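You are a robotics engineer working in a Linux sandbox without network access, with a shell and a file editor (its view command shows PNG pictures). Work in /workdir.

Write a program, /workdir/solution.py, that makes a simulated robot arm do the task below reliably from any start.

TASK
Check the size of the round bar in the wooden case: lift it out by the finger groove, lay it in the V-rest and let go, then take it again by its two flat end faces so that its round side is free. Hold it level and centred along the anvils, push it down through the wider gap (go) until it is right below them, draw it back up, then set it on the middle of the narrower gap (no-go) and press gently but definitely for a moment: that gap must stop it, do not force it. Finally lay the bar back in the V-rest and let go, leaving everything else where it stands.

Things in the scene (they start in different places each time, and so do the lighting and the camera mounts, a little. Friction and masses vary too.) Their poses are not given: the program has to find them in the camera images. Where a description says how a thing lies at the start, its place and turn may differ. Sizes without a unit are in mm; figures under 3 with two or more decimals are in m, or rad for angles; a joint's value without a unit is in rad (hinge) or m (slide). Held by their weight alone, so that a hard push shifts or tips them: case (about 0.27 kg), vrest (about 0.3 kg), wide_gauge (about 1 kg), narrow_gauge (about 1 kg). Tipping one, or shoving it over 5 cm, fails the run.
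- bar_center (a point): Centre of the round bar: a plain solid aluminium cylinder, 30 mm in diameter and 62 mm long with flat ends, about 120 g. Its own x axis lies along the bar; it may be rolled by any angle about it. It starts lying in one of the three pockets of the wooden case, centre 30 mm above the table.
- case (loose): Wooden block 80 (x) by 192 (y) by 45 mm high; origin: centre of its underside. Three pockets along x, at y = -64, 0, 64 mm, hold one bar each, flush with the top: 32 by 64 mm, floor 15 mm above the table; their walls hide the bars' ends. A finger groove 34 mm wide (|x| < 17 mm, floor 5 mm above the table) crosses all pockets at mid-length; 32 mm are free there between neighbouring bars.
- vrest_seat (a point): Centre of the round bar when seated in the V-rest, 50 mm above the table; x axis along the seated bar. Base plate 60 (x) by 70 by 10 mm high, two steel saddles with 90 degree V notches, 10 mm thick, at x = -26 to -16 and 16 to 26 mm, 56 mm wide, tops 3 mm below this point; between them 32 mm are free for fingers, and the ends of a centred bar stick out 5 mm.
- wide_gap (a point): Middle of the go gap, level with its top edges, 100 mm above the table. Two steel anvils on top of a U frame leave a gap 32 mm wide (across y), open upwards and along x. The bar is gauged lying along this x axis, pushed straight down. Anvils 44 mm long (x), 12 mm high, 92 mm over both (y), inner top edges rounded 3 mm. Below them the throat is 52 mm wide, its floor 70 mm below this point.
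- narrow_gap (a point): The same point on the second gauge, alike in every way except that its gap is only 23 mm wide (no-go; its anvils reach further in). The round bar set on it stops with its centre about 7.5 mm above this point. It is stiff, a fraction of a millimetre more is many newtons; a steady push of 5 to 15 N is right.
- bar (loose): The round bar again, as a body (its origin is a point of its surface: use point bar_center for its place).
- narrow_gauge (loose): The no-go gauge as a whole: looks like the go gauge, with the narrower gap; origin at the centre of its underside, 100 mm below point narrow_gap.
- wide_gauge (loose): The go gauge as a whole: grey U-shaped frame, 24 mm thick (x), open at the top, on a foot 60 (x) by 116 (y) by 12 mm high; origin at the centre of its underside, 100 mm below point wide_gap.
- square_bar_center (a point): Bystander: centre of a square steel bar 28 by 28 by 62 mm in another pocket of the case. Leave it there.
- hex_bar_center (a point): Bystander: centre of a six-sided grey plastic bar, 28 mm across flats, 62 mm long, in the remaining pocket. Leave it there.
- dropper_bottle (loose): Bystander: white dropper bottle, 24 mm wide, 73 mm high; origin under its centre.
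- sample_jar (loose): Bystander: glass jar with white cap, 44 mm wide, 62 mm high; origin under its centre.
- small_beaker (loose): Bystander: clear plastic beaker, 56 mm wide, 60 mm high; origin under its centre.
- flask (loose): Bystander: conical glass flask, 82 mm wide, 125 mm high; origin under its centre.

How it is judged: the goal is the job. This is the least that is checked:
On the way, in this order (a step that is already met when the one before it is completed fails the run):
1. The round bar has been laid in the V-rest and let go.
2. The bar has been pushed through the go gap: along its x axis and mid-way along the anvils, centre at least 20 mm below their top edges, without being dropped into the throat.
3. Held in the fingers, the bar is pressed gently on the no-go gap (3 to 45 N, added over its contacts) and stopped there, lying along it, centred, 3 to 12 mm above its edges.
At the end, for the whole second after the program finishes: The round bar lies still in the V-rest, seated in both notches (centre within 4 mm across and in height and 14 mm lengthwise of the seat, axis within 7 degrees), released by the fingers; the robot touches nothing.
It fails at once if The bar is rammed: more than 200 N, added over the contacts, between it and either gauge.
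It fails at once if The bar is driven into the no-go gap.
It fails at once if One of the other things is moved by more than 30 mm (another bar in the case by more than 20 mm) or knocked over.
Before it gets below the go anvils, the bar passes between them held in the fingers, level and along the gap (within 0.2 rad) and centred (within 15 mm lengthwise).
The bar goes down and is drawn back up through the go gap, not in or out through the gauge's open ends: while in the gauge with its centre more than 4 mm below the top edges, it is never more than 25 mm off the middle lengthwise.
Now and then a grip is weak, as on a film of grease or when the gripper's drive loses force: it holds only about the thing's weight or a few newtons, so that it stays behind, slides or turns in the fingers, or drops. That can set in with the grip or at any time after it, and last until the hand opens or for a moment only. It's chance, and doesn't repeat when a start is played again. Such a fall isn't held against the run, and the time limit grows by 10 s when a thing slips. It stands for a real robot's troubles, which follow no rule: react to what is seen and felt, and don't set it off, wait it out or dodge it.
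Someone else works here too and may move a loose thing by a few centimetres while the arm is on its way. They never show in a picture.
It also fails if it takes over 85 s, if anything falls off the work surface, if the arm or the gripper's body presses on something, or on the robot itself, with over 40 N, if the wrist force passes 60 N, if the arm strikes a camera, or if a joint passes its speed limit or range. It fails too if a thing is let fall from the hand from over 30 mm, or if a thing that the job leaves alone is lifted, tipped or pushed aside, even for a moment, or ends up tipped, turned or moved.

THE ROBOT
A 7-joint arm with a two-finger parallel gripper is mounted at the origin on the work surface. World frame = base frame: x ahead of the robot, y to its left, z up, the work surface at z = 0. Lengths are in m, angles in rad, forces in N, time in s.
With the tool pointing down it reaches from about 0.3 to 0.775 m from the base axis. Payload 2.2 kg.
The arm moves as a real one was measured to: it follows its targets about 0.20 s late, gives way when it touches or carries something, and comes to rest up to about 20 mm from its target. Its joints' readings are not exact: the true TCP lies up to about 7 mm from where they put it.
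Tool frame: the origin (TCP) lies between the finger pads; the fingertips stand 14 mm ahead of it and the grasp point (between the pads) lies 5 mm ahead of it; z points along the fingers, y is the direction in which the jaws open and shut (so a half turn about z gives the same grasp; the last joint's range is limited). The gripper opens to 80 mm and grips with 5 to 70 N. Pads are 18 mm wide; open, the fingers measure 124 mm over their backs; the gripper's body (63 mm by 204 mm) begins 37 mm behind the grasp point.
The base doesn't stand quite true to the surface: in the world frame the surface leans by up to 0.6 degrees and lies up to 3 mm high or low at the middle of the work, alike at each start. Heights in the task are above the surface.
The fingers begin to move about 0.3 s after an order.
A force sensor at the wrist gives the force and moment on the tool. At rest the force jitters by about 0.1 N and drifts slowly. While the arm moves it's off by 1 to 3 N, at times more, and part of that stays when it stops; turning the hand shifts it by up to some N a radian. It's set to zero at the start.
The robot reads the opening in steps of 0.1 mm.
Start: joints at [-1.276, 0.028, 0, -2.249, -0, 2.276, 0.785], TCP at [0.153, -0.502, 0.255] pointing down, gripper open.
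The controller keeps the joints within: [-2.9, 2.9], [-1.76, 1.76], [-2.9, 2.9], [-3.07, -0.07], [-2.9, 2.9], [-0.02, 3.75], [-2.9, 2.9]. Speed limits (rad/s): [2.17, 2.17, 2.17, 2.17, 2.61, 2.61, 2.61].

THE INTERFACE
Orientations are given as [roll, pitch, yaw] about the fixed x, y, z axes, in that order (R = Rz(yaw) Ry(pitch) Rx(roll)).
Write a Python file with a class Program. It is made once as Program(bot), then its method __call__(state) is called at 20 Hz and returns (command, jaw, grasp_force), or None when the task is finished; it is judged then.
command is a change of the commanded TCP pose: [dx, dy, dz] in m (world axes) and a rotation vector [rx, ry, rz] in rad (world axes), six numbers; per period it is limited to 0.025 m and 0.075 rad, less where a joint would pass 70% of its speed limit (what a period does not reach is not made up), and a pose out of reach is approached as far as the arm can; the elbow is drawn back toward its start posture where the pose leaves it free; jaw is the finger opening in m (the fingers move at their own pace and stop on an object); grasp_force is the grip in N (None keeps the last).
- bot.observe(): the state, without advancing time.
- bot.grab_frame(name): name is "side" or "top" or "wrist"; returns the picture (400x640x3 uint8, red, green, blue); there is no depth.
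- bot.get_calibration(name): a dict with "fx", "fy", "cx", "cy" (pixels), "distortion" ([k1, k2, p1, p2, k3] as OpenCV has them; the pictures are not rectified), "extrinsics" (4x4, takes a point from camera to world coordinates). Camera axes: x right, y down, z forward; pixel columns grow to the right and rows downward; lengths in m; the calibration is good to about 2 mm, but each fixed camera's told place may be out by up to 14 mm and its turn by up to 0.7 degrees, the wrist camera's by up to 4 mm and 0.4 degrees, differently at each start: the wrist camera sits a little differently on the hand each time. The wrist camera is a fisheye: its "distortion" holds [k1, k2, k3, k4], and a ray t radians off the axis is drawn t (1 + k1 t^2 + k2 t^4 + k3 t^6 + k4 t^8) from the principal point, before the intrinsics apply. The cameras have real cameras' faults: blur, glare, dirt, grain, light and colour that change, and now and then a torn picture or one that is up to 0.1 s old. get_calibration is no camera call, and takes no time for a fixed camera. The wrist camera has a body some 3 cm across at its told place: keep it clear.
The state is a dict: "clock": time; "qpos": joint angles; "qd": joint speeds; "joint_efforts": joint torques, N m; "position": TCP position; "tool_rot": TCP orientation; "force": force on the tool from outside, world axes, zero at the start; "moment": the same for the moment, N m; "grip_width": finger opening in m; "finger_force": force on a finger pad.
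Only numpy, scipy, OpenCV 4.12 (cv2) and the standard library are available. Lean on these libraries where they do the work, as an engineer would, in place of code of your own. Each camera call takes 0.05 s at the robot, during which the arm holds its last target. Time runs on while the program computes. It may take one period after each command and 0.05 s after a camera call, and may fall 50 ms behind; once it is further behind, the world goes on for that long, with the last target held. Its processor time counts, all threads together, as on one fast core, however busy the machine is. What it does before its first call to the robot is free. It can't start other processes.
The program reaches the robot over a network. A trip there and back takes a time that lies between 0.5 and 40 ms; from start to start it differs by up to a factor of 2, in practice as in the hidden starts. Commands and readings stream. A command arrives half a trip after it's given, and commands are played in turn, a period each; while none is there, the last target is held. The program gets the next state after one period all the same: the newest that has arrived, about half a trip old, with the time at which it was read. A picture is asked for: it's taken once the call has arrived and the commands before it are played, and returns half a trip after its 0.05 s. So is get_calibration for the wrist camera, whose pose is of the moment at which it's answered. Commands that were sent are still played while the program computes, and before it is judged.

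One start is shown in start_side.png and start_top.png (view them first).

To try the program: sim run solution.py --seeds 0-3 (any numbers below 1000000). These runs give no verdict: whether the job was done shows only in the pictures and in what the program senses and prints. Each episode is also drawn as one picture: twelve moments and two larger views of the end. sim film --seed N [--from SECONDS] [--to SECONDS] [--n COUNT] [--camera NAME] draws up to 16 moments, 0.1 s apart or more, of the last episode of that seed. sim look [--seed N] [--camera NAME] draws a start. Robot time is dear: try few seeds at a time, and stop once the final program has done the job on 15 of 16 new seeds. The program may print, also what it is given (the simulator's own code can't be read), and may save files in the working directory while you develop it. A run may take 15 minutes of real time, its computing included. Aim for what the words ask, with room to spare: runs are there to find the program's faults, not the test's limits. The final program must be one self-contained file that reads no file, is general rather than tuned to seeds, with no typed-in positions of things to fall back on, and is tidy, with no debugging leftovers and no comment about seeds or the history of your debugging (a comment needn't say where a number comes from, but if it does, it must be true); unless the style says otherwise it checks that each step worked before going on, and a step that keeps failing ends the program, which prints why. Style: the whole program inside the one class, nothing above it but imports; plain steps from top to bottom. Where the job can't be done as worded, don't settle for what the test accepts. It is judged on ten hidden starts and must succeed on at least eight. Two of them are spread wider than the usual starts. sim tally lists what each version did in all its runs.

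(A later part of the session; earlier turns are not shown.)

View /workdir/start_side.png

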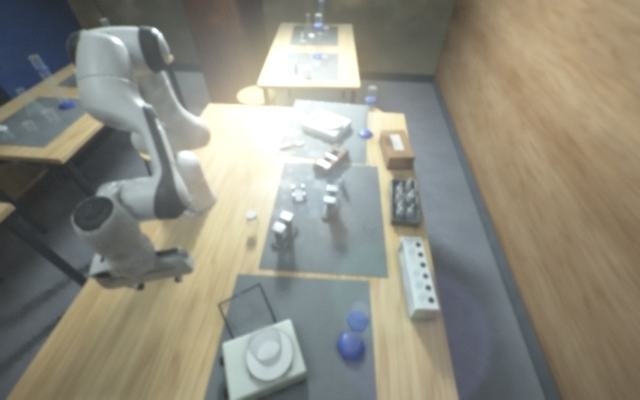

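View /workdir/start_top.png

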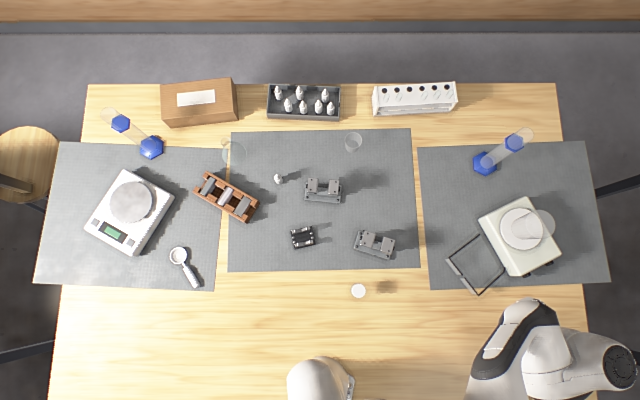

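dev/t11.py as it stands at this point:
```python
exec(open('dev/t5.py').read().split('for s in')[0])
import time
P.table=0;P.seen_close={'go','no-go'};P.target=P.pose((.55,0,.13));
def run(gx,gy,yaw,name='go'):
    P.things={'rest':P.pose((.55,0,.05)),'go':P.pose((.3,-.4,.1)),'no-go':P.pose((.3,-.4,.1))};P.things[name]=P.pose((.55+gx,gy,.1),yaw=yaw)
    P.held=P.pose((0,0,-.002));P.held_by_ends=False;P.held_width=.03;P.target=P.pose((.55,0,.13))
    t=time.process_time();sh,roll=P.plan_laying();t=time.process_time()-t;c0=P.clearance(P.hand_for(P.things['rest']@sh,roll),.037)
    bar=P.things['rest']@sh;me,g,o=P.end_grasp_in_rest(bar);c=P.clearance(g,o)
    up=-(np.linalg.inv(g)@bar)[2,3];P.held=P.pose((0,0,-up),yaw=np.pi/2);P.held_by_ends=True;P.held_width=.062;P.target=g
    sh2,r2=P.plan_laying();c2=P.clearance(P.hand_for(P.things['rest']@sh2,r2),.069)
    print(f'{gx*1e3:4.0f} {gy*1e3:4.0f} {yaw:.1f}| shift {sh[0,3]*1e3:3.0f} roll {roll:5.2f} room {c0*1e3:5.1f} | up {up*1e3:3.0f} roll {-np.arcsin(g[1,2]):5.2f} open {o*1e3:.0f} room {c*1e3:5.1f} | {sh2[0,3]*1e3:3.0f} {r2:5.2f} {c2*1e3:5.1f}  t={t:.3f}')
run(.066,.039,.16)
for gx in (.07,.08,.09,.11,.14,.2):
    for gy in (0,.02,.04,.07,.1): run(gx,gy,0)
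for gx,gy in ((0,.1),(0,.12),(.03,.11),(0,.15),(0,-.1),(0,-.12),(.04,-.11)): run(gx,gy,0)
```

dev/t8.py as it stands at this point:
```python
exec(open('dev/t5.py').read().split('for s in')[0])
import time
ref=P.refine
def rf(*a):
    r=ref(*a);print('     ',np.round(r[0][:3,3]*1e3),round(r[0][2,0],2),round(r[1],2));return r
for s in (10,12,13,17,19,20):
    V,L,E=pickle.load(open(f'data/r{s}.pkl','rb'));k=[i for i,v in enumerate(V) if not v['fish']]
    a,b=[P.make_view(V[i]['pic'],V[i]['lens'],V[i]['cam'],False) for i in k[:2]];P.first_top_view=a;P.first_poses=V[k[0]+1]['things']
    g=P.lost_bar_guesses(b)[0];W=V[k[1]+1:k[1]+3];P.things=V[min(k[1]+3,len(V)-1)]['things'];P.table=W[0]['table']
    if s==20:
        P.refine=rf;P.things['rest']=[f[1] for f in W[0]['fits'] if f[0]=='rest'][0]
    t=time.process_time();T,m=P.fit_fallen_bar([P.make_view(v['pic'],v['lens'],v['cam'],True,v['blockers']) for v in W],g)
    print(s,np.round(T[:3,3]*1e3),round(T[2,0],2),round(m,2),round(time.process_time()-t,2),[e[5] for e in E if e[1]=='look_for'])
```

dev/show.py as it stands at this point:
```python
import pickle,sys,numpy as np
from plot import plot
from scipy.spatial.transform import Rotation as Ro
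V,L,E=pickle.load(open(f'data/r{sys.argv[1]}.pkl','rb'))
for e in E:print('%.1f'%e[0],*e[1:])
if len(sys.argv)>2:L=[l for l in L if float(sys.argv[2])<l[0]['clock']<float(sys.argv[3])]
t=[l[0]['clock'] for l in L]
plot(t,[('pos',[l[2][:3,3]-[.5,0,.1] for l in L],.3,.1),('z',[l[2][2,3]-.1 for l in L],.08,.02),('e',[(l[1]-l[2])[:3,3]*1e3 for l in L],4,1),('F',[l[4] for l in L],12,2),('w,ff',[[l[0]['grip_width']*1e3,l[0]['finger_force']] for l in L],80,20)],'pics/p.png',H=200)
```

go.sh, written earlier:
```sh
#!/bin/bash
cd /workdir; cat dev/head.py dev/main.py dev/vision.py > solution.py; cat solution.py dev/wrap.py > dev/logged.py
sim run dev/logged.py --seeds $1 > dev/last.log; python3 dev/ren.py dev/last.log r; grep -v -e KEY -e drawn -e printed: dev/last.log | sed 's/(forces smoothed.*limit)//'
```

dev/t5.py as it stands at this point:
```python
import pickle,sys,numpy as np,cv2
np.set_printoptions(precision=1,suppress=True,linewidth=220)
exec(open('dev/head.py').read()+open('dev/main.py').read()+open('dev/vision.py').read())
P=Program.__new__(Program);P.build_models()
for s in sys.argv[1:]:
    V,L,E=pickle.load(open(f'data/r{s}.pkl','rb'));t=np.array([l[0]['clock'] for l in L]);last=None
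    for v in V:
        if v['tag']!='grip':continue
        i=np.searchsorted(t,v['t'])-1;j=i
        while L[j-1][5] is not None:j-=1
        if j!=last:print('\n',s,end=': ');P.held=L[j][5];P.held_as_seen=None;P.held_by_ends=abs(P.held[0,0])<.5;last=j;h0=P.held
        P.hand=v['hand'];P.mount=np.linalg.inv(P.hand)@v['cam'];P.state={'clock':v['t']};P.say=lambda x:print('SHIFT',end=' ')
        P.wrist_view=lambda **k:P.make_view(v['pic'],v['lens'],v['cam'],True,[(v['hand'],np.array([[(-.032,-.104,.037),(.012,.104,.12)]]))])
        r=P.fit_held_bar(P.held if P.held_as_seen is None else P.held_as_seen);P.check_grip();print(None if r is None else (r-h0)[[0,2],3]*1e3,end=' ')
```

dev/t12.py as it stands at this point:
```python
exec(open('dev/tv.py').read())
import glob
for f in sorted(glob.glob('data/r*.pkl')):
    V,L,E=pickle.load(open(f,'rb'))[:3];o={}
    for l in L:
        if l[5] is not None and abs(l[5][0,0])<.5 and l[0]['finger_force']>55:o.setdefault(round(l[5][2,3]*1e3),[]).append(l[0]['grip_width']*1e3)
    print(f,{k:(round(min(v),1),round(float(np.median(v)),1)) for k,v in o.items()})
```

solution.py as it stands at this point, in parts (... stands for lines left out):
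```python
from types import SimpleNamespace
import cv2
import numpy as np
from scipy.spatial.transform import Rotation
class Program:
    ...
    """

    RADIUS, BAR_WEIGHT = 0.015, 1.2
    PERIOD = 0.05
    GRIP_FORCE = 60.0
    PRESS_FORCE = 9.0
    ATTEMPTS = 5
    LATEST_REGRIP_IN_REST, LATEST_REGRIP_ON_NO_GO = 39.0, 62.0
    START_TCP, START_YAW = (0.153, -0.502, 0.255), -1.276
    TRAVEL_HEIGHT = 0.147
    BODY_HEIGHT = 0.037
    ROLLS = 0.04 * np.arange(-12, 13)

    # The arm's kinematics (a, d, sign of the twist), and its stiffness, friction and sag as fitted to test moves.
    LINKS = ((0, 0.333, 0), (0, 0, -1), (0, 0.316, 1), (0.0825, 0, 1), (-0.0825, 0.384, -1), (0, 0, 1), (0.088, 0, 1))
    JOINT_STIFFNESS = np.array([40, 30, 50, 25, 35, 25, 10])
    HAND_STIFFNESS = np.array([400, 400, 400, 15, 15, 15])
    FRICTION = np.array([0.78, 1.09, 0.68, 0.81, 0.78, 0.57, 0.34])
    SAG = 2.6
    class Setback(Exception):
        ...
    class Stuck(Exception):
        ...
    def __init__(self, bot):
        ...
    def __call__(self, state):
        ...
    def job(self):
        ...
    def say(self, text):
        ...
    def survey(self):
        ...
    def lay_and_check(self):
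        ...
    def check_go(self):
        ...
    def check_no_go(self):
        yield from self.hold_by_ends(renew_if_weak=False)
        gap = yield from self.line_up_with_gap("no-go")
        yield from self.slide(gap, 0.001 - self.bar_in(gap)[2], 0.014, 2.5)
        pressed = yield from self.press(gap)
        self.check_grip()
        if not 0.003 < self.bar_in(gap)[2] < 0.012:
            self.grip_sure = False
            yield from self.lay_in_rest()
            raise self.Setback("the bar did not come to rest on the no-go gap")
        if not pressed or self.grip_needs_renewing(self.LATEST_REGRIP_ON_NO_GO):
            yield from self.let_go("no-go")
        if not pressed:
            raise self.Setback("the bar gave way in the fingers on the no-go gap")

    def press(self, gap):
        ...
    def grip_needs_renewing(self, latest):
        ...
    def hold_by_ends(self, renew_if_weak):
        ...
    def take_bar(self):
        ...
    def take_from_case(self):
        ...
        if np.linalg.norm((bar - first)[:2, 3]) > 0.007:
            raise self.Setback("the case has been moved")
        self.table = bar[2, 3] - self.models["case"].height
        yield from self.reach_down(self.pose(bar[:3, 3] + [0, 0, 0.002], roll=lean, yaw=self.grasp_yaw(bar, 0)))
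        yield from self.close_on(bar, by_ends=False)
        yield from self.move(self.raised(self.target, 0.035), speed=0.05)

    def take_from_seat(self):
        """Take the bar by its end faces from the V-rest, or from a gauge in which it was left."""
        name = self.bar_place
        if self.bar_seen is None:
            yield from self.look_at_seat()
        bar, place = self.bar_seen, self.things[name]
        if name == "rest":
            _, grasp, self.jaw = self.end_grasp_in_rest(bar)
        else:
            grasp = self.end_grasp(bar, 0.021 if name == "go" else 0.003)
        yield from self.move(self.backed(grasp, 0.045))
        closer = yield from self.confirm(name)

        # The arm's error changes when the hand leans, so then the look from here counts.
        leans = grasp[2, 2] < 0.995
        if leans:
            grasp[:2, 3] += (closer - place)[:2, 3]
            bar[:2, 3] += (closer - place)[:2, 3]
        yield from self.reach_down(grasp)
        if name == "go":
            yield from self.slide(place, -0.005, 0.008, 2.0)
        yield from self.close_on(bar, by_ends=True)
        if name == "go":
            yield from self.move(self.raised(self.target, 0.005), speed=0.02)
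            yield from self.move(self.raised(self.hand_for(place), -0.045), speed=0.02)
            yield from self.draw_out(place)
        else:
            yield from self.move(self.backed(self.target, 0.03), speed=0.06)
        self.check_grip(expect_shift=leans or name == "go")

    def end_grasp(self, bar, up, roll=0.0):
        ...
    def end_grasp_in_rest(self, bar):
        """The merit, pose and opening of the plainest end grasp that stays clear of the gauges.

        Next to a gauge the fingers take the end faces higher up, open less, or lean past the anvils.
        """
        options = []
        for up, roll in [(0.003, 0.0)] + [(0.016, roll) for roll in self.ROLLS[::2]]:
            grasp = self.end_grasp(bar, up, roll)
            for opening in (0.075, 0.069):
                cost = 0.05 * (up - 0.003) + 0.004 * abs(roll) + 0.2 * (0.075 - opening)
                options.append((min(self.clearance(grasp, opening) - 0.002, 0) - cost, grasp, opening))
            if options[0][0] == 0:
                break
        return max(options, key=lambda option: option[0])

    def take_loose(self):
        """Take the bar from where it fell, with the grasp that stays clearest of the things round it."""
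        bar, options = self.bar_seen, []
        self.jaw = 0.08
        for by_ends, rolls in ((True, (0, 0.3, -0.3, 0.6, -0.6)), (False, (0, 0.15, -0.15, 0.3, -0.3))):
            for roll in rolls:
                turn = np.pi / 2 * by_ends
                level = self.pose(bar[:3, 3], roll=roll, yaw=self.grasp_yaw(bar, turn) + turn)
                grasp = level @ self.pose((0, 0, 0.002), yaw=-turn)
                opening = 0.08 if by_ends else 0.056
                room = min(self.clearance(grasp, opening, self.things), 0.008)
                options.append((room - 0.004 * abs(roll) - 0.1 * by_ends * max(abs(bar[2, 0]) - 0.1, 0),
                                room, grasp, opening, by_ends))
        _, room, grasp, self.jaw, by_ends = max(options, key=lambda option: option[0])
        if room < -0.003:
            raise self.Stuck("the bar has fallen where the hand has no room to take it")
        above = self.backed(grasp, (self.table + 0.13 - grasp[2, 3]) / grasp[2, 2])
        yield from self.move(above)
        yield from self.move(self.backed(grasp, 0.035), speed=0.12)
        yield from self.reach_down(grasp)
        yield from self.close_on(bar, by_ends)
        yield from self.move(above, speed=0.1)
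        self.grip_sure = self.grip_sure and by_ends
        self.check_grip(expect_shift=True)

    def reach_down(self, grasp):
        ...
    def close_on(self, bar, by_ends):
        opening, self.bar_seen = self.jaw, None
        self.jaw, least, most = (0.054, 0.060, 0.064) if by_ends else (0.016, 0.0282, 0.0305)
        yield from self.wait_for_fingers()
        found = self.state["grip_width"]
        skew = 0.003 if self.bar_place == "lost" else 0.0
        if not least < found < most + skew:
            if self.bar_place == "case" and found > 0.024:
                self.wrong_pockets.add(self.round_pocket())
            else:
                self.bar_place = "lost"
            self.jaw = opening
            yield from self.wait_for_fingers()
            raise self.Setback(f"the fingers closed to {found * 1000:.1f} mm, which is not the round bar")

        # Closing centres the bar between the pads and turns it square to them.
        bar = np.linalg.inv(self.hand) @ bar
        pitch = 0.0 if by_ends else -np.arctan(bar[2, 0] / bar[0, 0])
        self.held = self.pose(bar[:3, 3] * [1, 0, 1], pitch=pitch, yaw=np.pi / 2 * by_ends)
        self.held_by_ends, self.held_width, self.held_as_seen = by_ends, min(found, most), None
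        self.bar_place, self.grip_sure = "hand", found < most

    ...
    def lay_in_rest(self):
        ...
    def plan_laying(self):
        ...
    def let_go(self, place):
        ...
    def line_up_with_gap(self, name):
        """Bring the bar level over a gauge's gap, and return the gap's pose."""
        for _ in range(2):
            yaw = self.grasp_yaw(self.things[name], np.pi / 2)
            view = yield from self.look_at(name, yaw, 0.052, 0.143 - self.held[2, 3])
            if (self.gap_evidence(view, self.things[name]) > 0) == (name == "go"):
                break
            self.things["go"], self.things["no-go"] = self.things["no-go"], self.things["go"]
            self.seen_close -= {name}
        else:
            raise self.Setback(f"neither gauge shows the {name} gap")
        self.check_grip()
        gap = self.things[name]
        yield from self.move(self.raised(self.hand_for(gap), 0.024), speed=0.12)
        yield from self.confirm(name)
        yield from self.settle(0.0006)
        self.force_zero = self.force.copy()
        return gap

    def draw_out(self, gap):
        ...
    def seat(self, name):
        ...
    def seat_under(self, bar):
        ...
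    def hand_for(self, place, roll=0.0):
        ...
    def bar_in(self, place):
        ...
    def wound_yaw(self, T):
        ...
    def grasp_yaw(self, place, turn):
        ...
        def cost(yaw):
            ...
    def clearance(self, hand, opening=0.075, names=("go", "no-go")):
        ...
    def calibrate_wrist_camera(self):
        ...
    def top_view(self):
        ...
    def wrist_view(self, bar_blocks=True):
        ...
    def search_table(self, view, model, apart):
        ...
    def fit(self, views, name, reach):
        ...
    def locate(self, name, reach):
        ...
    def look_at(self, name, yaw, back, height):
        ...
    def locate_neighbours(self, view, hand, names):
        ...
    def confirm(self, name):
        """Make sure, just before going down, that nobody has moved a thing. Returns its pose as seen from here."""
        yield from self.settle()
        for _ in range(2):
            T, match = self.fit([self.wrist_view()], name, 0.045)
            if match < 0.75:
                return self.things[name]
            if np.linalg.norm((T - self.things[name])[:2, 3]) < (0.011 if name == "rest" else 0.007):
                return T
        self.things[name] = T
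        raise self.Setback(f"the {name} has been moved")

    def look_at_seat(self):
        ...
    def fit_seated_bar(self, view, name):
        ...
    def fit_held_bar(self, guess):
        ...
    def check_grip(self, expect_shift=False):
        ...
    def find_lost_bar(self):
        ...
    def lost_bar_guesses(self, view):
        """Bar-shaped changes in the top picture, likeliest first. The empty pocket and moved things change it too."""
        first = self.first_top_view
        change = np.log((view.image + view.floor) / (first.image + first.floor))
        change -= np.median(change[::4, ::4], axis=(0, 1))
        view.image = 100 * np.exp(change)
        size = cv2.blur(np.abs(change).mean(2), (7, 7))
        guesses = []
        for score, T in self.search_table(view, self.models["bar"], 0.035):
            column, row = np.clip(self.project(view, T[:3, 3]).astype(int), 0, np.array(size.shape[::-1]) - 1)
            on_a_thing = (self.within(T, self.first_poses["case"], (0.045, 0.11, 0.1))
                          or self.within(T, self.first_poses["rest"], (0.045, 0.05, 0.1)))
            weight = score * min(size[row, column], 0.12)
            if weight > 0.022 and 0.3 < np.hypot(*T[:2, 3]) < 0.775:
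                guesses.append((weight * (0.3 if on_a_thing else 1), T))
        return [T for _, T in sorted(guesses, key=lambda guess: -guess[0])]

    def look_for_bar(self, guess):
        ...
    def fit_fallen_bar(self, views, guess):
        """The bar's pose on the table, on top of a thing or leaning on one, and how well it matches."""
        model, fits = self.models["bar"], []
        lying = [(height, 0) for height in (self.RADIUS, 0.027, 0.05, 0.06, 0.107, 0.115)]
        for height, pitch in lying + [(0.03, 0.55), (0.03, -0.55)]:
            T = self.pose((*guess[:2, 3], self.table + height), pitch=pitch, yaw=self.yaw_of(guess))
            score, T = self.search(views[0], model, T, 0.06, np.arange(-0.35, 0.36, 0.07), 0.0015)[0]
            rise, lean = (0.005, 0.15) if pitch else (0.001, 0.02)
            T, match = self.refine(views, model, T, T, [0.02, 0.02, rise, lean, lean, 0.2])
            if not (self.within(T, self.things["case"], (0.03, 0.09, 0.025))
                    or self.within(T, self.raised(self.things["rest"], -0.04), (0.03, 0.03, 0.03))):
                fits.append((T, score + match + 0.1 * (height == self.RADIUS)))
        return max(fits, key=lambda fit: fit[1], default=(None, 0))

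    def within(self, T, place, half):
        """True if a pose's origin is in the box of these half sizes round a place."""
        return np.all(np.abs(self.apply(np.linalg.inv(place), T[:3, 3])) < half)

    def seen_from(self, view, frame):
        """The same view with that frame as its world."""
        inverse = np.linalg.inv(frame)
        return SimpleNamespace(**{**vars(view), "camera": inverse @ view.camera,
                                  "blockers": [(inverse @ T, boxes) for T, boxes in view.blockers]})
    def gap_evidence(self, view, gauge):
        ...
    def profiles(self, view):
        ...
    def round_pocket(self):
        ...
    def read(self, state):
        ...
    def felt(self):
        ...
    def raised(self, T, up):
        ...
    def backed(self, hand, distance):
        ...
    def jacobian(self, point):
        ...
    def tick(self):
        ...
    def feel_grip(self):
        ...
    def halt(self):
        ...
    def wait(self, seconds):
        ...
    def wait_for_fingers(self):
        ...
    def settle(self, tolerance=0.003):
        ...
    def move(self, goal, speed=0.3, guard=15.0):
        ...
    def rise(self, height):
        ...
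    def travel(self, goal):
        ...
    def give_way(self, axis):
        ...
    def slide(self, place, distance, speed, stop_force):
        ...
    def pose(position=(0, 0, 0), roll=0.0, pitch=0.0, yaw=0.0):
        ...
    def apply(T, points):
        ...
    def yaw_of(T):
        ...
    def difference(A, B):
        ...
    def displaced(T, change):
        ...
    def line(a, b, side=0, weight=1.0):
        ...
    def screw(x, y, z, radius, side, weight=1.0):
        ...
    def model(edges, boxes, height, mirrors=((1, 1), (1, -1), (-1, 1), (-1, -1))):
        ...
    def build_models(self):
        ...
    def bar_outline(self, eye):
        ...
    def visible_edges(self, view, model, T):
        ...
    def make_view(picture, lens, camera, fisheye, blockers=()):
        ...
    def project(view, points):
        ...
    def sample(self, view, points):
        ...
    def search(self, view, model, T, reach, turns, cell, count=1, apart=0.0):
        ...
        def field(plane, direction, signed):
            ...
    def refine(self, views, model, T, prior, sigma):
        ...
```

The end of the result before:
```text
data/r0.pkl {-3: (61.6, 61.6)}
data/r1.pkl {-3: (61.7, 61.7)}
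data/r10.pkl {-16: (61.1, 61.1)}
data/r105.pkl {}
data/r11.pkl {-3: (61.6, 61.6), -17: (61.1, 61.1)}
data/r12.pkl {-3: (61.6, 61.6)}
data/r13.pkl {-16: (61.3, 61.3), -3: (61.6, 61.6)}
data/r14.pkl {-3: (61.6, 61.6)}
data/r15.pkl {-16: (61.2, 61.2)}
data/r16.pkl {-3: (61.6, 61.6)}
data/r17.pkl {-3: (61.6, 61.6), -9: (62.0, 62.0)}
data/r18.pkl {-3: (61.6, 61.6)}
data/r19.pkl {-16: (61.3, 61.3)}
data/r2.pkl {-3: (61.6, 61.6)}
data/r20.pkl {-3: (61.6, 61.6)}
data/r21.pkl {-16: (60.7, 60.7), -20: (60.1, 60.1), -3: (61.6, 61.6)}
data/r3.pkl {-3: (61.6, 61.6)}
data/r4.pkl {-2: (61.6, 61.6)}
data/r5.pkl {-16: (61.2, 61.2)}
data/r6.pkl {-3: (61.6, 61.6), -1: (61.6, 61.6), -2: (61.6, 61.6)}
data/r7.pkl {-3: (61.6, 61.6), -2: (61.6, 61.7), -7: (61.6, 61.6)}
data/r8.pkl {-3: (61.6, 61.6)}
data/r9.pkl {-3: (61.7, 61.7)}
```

```bash
cd /workdir && python3 - <<'E'
m=open('dev/main.py').read()
def R(s,a,b):
    assert s.count(a)==1,(s.count(a),a);return s.replace(a,b)
m=R(m,'''        yield from self.close_on(bar, by_ends=True)
        if name == "go":
''','''        opening = self.jaw
        yield from self.close_on(bar, by_ends=True)

        # Pads that have only the rim give, so that the bar seems short. They are set lower.
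        shallow = name == "rest" and self.held_width < 0.0608
        if shallow:
            self.held, self.jaw, self.bar_place = None, opening, name
            yield from self.wait_for_fingers()
            yield from self.slide(place, -0.004, 0.01, 2.0)
            yield from self.close_on(self.raised(bar, -0.003), by_ends=True)
        if name == "go":
''')
m=R(m,'expect_shift=leans or name == "go"','expect_shift=leans or shallow or name == "go"')
m=R(m,'(0.054, 0.060, 0.064)','(0.050, 0.058, 0.064)')
m=R(m,'''                self.wrong_pockets.add(self.round_pocket())
            else:
''','''                self.wrong_pockets.add(self.round_pocket())
            elif self.bar_place == "case":
''')
m=R(m,'[(0.016, roll) for roll in self.ROLLS[::2]]','[(up, roll) for up in (0.016, 0.011) for roll in self.ROLLS[::3]]')
m=R(m,'''            if match < 0.75:
                return self.things[name]
            if np.linalg.norm((T - self.things[name])[:2, 3]) < (0.011 if name == "rest" else 0.007):
                return T
''','''            moved = np.linalg.norm((T - self.things[name])[:2, 3])
            if match < 0.75 or (name == "rest" and 0.007 < moved < 0.012):
                return self.things[name]
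            if moved < 0.007:
                return T
''')
m=R(m,'''            if not (self.within(T, self.things["case"], (0.03, 0.09, 0.025))
                    or self.within(T, self.raised(self.things["rest"], -0.04), (0.03, 0.03, 0.03))):
''','''            if not any(self.within(T, name, self.things[name], half) for name, half in taken.items()):
''')
m=R(m,'''        for height, pitch in lying''','''        taken = {"case": (0.03, 0.09, 0.055), "rest": (0.03, 0.03, 0.04),
                 "go": (0.02, 0.05, 0.035), "no-go": (0.02, 0.05, 0.035)}
        for height, pitch in lying''')
m=R(m,'''    def within(self, T, place, half):
        """True if a pose's origin is in the box of these half sizes round a place."""
        return np.all(np.abs(self.apply(np.linalg.inv(place), T[:3, 3])) < half)
''','''    def within(self, T, name, place, half):
        """True if a pose's origin is in the box of these half sizes round the underside of a thing at a place."""
        return np.all(np.abs(self.apply(np.linalg.inv(place), T[:3, 3]) + [0, 0, self.models[name].height]) < half)
''')
m=R(m,'''            on_a_thing = (self.within(T, self.first_poses["case"], (0.045, 0.11, 0.1))
                          or self.within(T, self.first_poses["rest"], (0.045, 0.05, 0.1)))
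''','''            on_a_thing = any(self.within(T, name, place, (0.045, 0.11 if name == "case" else 0.05, 0.1))
                             for name, place in self.first_poses.items())
''')
m=R(m,'39.0, 62.0','37.0, 59.0')
open('dev/main.py','w').write(m)
E
cat dev/head.py dev/main.py dev/vision.py > solution.py; python3 dev/t11.py | head -16; python3 dev/t8.py | grep -v '^  '; dev/go.sh 105;python3 dev/show.py 105 | sed -n 16,80p
```

```text
  66   39 0.2| shift  -4 roll  0.00 room   4.1 | up  11 roll  0.48 open 75 room  -0.8 |  -4 -0.48  -0.8  t=0.212
  70    0 0.0| shift   0 roll  0.00 room  11.0 | up  16 roll -0.00 open 75 room   1.5 |   0  0.00   1.5  t=0.140
  70   20 0.0| shift   0 roll  0.00 room  11.0 | up  16 roll -0.24 open 75 room  -6.5 |   0  0.24  -6.5  t=0.140
  70   40 0.0| shift  -7 roll  0.00 room  14.0 | up  16 roll  0.48 open 69 room   2.7 |  -7 -0.48   2.7  t=0.132
  70   70 0.0| shift   0 roll  0.00 room  11.0 | up  16 roll -0.00 open 75 room   3.0 |   0  0.00   3.0  t=0.131
  70  100 0.0| shift   0 roll  0.00 room  11.0 | up   3 roll -0.00 open 75 room  18.0 |   0  0.00  18.0  t=0.016
  80    0 0.0| shift   0 roll  0.00 room  14.0 | up  16 roll -0.00 open 75 room   1.5 |   0  0.00   1.5  t=0.126
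  80   20 0.0| shift  -7 roll  0.00 room  14.0 | up  16 roll -0.00 open 69 room   3.0 |  -7  0.00   3.0  t=0.129
  80   40 0.0| shift  -7 roll  0.00 room  14.0 | up  16 roll -0.00 open 69 room   3.0 |  -7  0.00   3.0  t=0.129
  80   70 0.0| shift   0 roll  0.00 room  14.0 | up  16 roll -0.00 open 75 room   3.0 |   0  0.00   3.0  t=0.133
  80  100 0.0| shift   0 roll  0.00 room  21.0 | up   3 roll -0.00 open 75 room  18.0 |   0  0.00  18.0  t=0.016
  90    0 0.0| shift   0 roll  0.00 room  14.0 | up  16 roll -0.00 open 75 room   3.0 |   0  0.00   3.0  t=0.128
  90   20 0.0| shift   0 roll  0.00 room  14.0 | up  16 roll -0.00 open 75 room   3.0 |   0  0.00   3.0  t=0.125
  90   40 0.0| shift   0 roll  0.00 room  14.0 | up  16 roll -0.00 open 75 room   3.0 |   0  0.00   3.0  t=0.129
  90   70 0.0| shift   0 roll  0.00 room  14.0 | up  16 roll -0.00 open 75 room   3.0 |   0  0.00   3.0  t=0.125
  90  100 0.0| shift   0 roll  0.00 room  30.0 | up   3 roll -0.00 open 75 room  18.0 |   0  0.00  18.0  t=0.017
10 [458. -58.  20.] 0.0 1.09 0.21 [array([458., -58.,  20.])]
12 [ 635. -296.   19.] 0.0 1.16 0.22 [array([ 635., -296.,   19.])]
13 [ 549. -260.   18.] -0.0 1.0 0.22 [array([ 549., -260.,   18.])]
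17 [ 431. -258.   19.] -0.0 1.0 0.22 [array([ 431., -258.,   19.])]
19 [519. 111.  53.] 0.0 1.01 0.21 [None]
20 [487. 139.  31.] -0.0 1.06 0.21 [array([487., 139.,  31.])]
seed 105: ran (74.64 s, 2.45 s of it while the program computed)
  peaks : {'wrist_N': 7.33, 'joint_speed': 0.53}; upsets: ['vrest was moved 29 mm at 3.4 s']
      0.0 s  done: look over the table
     21.6 s  done: lay the bar in the V-rest
     26.4 s  the grip has weakened to 31 N
     26.5 s  laying the bar in the V-rest to take it afresh
     44.1 s  the grip has weakened to 23 N
     45.6 s  the bar has shifted by 2 mm in the fingers
     52.3 s  the bar has shifted by 2 mm in the fingers
     52.3 s  done: pass the go gap
     62.0 s  done: press on the no-go gap
     73.2 s  done: lay the bar back in the V-rest
1 run
17.8 slide to True [ 0.7  1.4 -0.5] Fmax [0.9 0.8 2.5]
21.4 fit rest 0.065 [589.4  30.2  55.1] 4.5 0.94
21.4 fit rest 0.065 [589.6  29.7  55.2] 4.2 0.91
21.4 fit rest 0.004 [589.5  29.9  55.1] 4.3 0.82
21.4 fit go 0.04 [651.7  74.5 105. ] 13.7 1.24
21.6 seated rest [-3.3  0.4 -0.1] 0.99
23.7 fit rest 0.045 [586.8  26.9  55.2] 4.1 0.93
23.7 reach room 0.0009 {'rest', 'case', 'go'}
26.5 grip [  2.7   0.  -10.7] [0.    0.    1.571] [0.69]
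29.2 fit rest 0.065 [590.1  28.3  55.2] 3.6 0.95
29.3 fit rest 0.065 [590.   28.8  55.2] 3.7 0.95
29.3 fit rest 0.004 [590.   28.5  55.1] 3.7 0.88
29.3 fit go 0.04 [652.5  73.8 104.6] 13.4 1.22
29.5 grip [  2.7   0.  -10.7] [0.    0.    1.571] [0.68]
31.7 fit rest 0.045 [586.2  26.9  55.2] 3.2 0.96
33.6 slide to True [0.6 1.1 0.9] Fmax [0.3 0.8 1.7]
37.3 fit rest 0.065 [589.8  30.5  55.2] 3.8 0.97
37.4 fit rest 0.065 [589.9  29.3  55.3] 3.9 0.97
37.4 fit rest 0.004 [589.9  29.4  55.2] 4.0 0.86
37.4 fit go 0.04 [651.7  74.  105.1] 13.6 1.21
37.6 seated rest [-6.2  0.5 -0.1] 0.96
39.7 fit rest 0.045 [586.8  26.8  55.2] 4.2 0.97
39.7 reach room 0.0008 {'rest', 'case', 'go'}
42.4 grip [  1.9   0.  -11.7] [0.    0.    1.571] [0.68]
45.4 fit go 0.065 [652.4  73.6 104.8] 12.9 1.18
45.4 fit go 0.065 [652.4  73.5 104.8] 13.0 1.21
45.4 fit go 0.004 [652.4  73.5 104.7] 13.0 1.17
45.4 gap True 0.278
45.6 grip [  0.9   0.  -13.1] [ 0.    -0.     1.574] [0.65]
46.9 fit go 0.045 [652.   74.6 104.7] 13.3 1.16
50.0 slide to False [ -0.6  -0.2 -28.9] Fmax [0.6 0.8 0.6]
52.2 slide to False [ 1.5 -0.5 21.9] Fmax [0.5 0.5 0.6]
52.3 grip [  2.5   0.1 -13.8] [ 0.    -0.     1.573] [0.68]
55.4 fit no-go 0.065 [ 388.3 -221.6  105.2] 9.5 0.9
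55.4 fit no-go 0.065 [ 388.4 -221.5  105.2] 9.6 0.94
55.4 fit no-go 0.004 [ 388.4 -221.5  105.3] 9.5 0.96
56.5 fit no-go 0.065 [ 388.4 -221.7  106.2] 9.5 1.27
56.6 fit no-go 0.065 [ 388.3 -221.8  106.2] 9.6 1.28
56.6 fit no-go 0.004 [ 388.3 -221.7  106.2] 9.6 1.29
56.6 gap True -0.267
56.7 grip [  2.5   0.1 -13.8] [ 0.    -0.     1.573] [0.77]
58.1 fit no-go 0.045 [ 388.5 -220.8  105.5] 9.8 1.07
60.1 slide to True [ 1.1  1.2 11.4] Fmax [0.8 1.2 2.1]
62.0 grip [  2.5   0.1 -13.8] [ 0.    -0.     1.573] [0.65]
64.7 fit rest 0.065 [590.1  28.3  55.1] 4.2 0.99
64.8 fit rest 0.065 [590.1  28.3  55.2] 4.2 0.99
64.8 fit rest 0.004 [590.1  28.3  55.1] 4.2 0.92
64.8 fit go 0.04 [652.3  73.3 105.2] 13.4 1.26
65.0 grip [  2.5   0.1 -13.8] [ 0.    -0.     1.573] [0.69]
67.3 fit rest 0.045 [586.5  26.7  55.1] 3.7 0.97
69.3 slide to True [0.4 0.6 0.2] Fmax [0.3 1.2 1.5]
73.0 fit rest 0.065 [590.   28.7  55.2] 4.8 0.93
73.1 fit rest 0.065 [589.8  28.6  55.3] 4.3 0.93
73.1 fit rest 0.004 [589.2  30.4  54.9] 4.5 0.86
73.1 fit go 0.04 [651.8  74.1 105.2] 13.5 1.18
73.2 seated rest [-5.3 -0.6 -0.1] 0.97
```

```bash
cd /workdir && cat > dev/t13.py <<'E'
exec(open('dev/tv.py').read())
import glob
for f in sorted(glob.glob('data/r*.pkl')):
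    V,L,E=pickle.load(open(f,'rb'))[:3];k=[l for l in L if l[6]>0 and l[5] is not None]
    if k: l=k[-1];th=min(V,key=lambda v:abs(v['t']-l[0]['clock']))['things'];print(f,(np.linalg.inv(th['no-go'])@l[2]@l[5])[:3,3]*1e3,l[4])
E
python3 dev/t13.py
python3 - <<'E'
m=open('dev/main.py').read()
def R(s,a,b):
    assert s.count(a)==1,(s.count(a),a);return s.replace(a,b)
a=m.index('        closer = yield from self.confirm(name)\n');b=m.index('        yield from self.reach_down(grasp)\n        if name == "go"')
m=m[:a]+'        yield from self.confirm(name)\n'+m[b:]
m=R(m,'expect_shift=leans or shallow or name == "go"','expect_shift=shallow or name == "go" or grasp[2, 2] < 0.99')
open('dev/main.py','w').write(m)
E
grep -n -A52 'def take_from_seat' dev/main.py
```

```text
data/r0.pkl [ 0.3  -0.46  6.76] [ 1.05 -0.67  9.04]
data/r1.pkl [0.12 0.12 8.14] [0.77 0.06 9.01]
data/r10.pkl [0.25 1.19 7.76] [ 1.04 -0.73  9.08]
data/r105.pkl [-0.52  2.9   9.29] [-0.13  0.11  8.81]
data/r11.pkl [0.53 0.89 6.54] [ 0.   -0.65 10.86]
data/r12.pkl [-0.48 -0.13  5.75] [0.88 0.31 9.05]
data/r13.pkl [ 0.64 -0.77  5.26] [-0.3  -0.39  9.05]
data/r14.pkl [0.22 0.65 7.7 ] [ 0.89 -0.37  9.15]
data/r15.pkl [0.06 0.38 6.35] [-0.18  0.71  9.3 ]
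data/r16.pkl [-0.56  1.19 10.36] [0.12 0.44 8.39]
data/r17.pkl [-0.19  0.04  5.88] [ 0.11 -0.96 10.75]
data/r18.pkl [-0.14  0.02  7.09] [-0.09 -0.06  9.03]
data/r19.pkl [0.26 0.89 5.33] [-0.19 -0.32 11.26]
data/r2.pkl [-0.49  0.24  3.86] [0.27 0.41 8.84]
data/r20.pkl [0.4  0.86 6.48] [-0.54  0.46  9.05]
data/r21.pkl [ 0.68  1.96 10.44] [ 1.58 -0.95  9.6 ]
data/r3.pkl [0.28 0.3  6.65] [-0.59  0.1   8.96]
data/r4.pkl [0.1  0.32 6.52] [ 0.63 -0.25  8.62]
data/r5.pkl [0.64 1.64 6.22] [ 0.21 -0.33 10.59]
data/r6.pkl [0.29 0.63 7.17] [-0.32  0.59  9.16]
data/r7.pkl [0.32 0.84 6.95] [-0.18  0.07  9.05]
data/r8.pkl [0.01 0.42 6.6 ] [-0.52 -0.35  8.96]
data/r9.pkl [-0.16 -1.36  5.31] [-0.15  0.31  8.89]
212:    def take_from_seat(self):
213-        """Take the bar by its end faces from the V-rest, or from a gauge in which it was left."""
214-        name = self.bar_place
215-        if self.bar_seen is None:
216-            yield from self.look_at_seat()
217-        bar, place = self.bar_seen, self.things[name]
218-        if name == "rest":
219-            _, grasp, self.jaw = self.end_grasp_in_rest(bar)
220-        else:
221-            grasp = self.end_grasp(bar, 0.021 if name == "go" else 0.003)
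222-        yield from self.move(self.backed(grasp, 0.045))
223-        yield from self.confirm(name)
224-        yield from self.reach_down(grasp)
225-        if name == "go":
226-            yield from self.slide(place, -0.005, 0.008, 2.0)
227-        opening = self.jaw
228-        yield from self.close_on(bar, by_ends=True)
229-
230-        # Pads that have only the rim give, so that the bar seems short. They are set lower.
231-        shallow = name == "rest" and self.held_width < 0.0608
232-        if shallow:
233-            self.held, self.jaw, self.bar_place = None, opening, name
234-            yield from self.wait_for_fingers()
235-            yield from self.slide(place, -0.004, 0.01, 2.0)
236-            yield from self.close_on(self.raised(bar, -0.003), by_ends=True)
237-        if name == "go":
238-            yield from self.move(self.raised(self.target, 0.005), speed=0.02)
239-            yield from self.move(self.raised(self.hand_for(place), -0.045), speed=0.02)
240-            yield from self.draw_out(place)
241-        else:
242-            yield from self.move(self.backed(self.target, 0.03), speed=0.06)
243-        self.check_grip(expect_shift=shallow or name == "go" or grasp[2, 2] < 0.99)
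244-
245-    def end_grasp(self, bar, up, roll=0.0):
246-        """The hand's pose on the bar's end faces, that far above its axis and rolled about it."""
247-        level = self.pose(bar[:3, 3], roll=roll, yaw=self.grasp_yaw(bar, np.pi / 2) + np.pi / 2)
248-        return level @ self.pose((0, 0, up), yaw=-np.pi / 2)
249-
250-    def end_grasp_in_rest(self, bar):
251-        """The merit, pose and opening of the plainest end grasp that stays clear of the gauges.
252-
253-        Next to a gauge the fingers take the end faces higher up, open less, or lean past the anvils.
254-        """
255-        options = []
256-        for up, roll in [(0.003, 0.0)] + [(up, roll) for up in (0.016, 0.011) for roll in self.ROLLS[::3]]:
257-            grasp = self.end_grasp(bar, up, roll)
258-            for opening in (0.075, 0.069):
259-                cost = 0.05 * (up - 0.003) + 0.004 * abs(roll) + 0.2 * (0.075 - opening)
260-                options.append((min(self.clearance(grasp, opening) - 0.002, 0) - cost, grasp, opening))
261-            if options[0][0] == 0:
262-                break
263-        return max(options, key=lambda option: option[0])
264-
```

```bash
cd /workdir && python3 - <<'E'
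m=open('dev/main.py').read()
def R(s,a,b):
    assert s.count(a)==1,(s.count(a),a);return s.replace(a,b)
m=R(m,'0.003 < self.bar_in(gap)[2] < 0.012','0.002 < self.bar_in(gap)[2] < 0.0135')
m=R(m,'# Pads that have only the rim give, so that the bar seems short. They are set lower.','# If the pads catch only the rim they give and the bar seems short. It is then taken again, lower down.')
m=R(m,'''-0.003), by_ends=True)
''','''-0.003), by_ends=True)

''')
m=R(m,'''        options = []
        for up, roll in [(0.003, 0.0)] + [(up, roll) for up in (0.016, 0.011) for roll in self.ROLLS[::3]]:
''','''        plain = self.end_grasp(bar, 0.003)
        room = self.clearance(plain) - 0.002
        if room > 0:
            return 0.0, plain, 0.075
        options = [(room, plain, 0.075)]
        for up, roll in product((0.016, 0.011), self.ROLLS[::3]):
''')
m=R(m,'''            if options[0][0] == 0:
                break
''','')
open('dev/main.py','w').write(m)
h=open('dev/head.py').read();open('dev/head.py','w').write('from itertools import product\n'+h)
E
cat dev/head.py dev/main.py dev/vision.py > solution.py; awk 'length>120{print NR": "length}' solution.py; md5sum solution.py; sim run solution.py --seeds 110-115 | sed 's/(forces smoothed.*limit)//' | grep -v printed:; sim tally | tail -1
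```

```text
8c6af56128d8b5733488052e8be809c6  solution.py
seed 110: ran (57.81 s, 2.45 s of it while the program computed)
  peaks : {'wrist_N': 7.92, 'joint_speed': 0.54}
      0.0 s  done: look over the table
     24.0 s  done: lay the bar in the V-rest
     37.0 s  done: pass the go gap
     46.7 s  done: press on the no-go gap
     56.5 s  done: lay the bar back in the V-rest
seed 111: ran (55.23 s, 1.53 s of it while the program computed)
  peaks : {'wrist_N': 7.34, 'joint_speed': 0.55}
      0.0 s  done: look over the table
     21.9 s  done: lay the bar in the V-rest
     36.9 s  done: pass the go gap
     44.8 s  done: press on the no-go gap
     53.9 s  done: lay the bar back in the V-rest
seed 112: ran (56.28 s, 1.9 s of it while the program computed)
  peaks : {'wrist_N': 7.42, 'joint_speed': 0.55}
      0.0 s  done: look over the table
     11.1 s  the grip has weakened to 19 N
     21.5 s  done: lay the bar in the V-rest
     35.8 s  done: pass the go gap
     45.5 s  done: press on the no-go gap
     55.0 s  done: lay the bar back in the V-rest
seed 113: ran (85.34 s, 3.02 s of it while the program computed)
  peaks : {'wrist_N': 10.36, 'joint_speed': 0.65}
      0.0 s  done: look over the table
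     20.8 s  done: lay the bar in the V-rest
     34.8 s  done: pass the go gap
     42.5 s  done: press on the no-go gap
     53.4 s  setback: the wrist camera does not show the rest
     56.0 s  setback: the bar is not lying in the rest
     65.6 s  setback: the bar is not lying in the rest
     74.9 s  setback: the bar is not lying in the rest
     84.0 s  setback: the wrist camera does not show the rest
     84.0 s  stopping: could not lay the bar back in the V-rest in 5 attempts
seed 114: ran (57.03 s, 1.78 s of it while the program computed)
  peaks : {'wrist_N': 8.26, 'joint_speed': 0.55}
      0.0 s  done: look over the table
     21.3 s  done: lay the bar in the V-rest
     36.8 s  done: pass the go gap
     46.4 s  done: press on the no-go gap
     55.7 s  done: lay the bar back in the V-rest
seed 115: ran (66.26 s, 1.72 s of it while the program computed)
  peaks : {'wrist_N': 7.78, 'joint_speed': 0.53}
      0.0 s  done: look over the table
     21.1 s  done: lay the bar in the V-rest
     24.6 s  the grip has weakened to 26 N
     25.4 s  laying the bar in the V-rest to take it afresh
     47.4 s  done: pass the go gap
     54.9 s  done: press on the no-go gap
     65.0 s  done: lay the bar back in the V-rest
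seed 110 drawn, picture: /workdir/pics/film_87_110.png
seed 111 drawn, picture: /workdir/pics/film_87_111.png
seed 112 drawn, picture: /workdir/pics/film_87_112.png
seed 113 drawn, picture: /workdir/pics/film_87_113.png
seed 114 drawn, picture: /workdir/pics/film_87_114.png
seed 115 drawn, picture: /workdir/pics/film_87_115.png
6 run
version 19, solution.py as it stands: 6 runs, on seeds 110-115; peak wrist force 10 N, highest fall 0 mm, largest shift of a thing to be left alone 1 mm
```

View /workdir/pics/film_87_113.png

```bash
cd /workdir && sim film --seed 113 --from 44 --to 56 --n 16 --camera wrist
```

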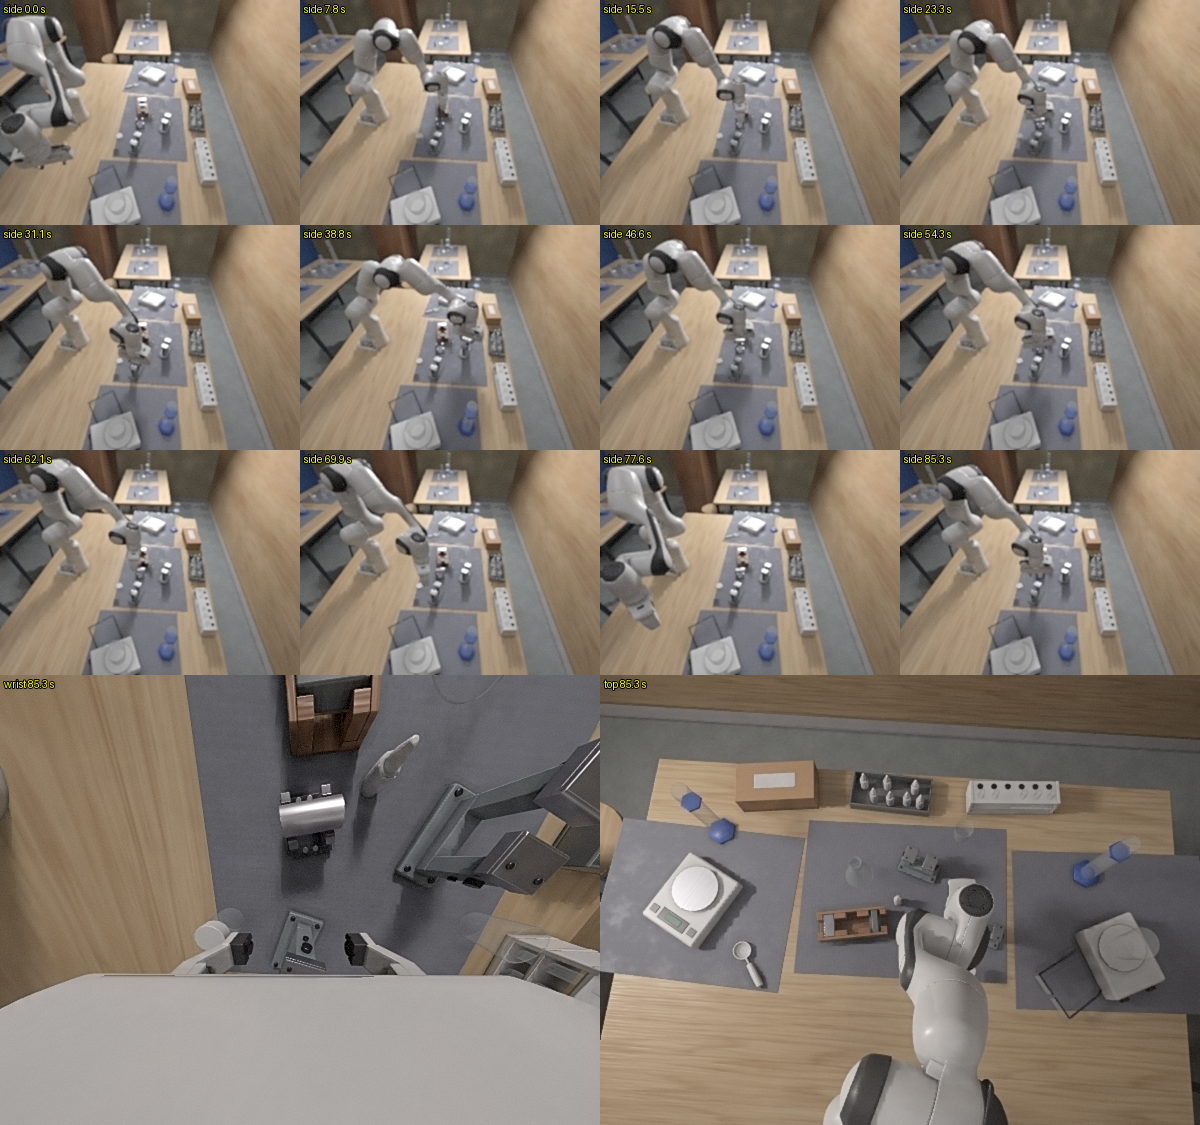

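```text
picture: /workdir/pics/part_6_113.png
```

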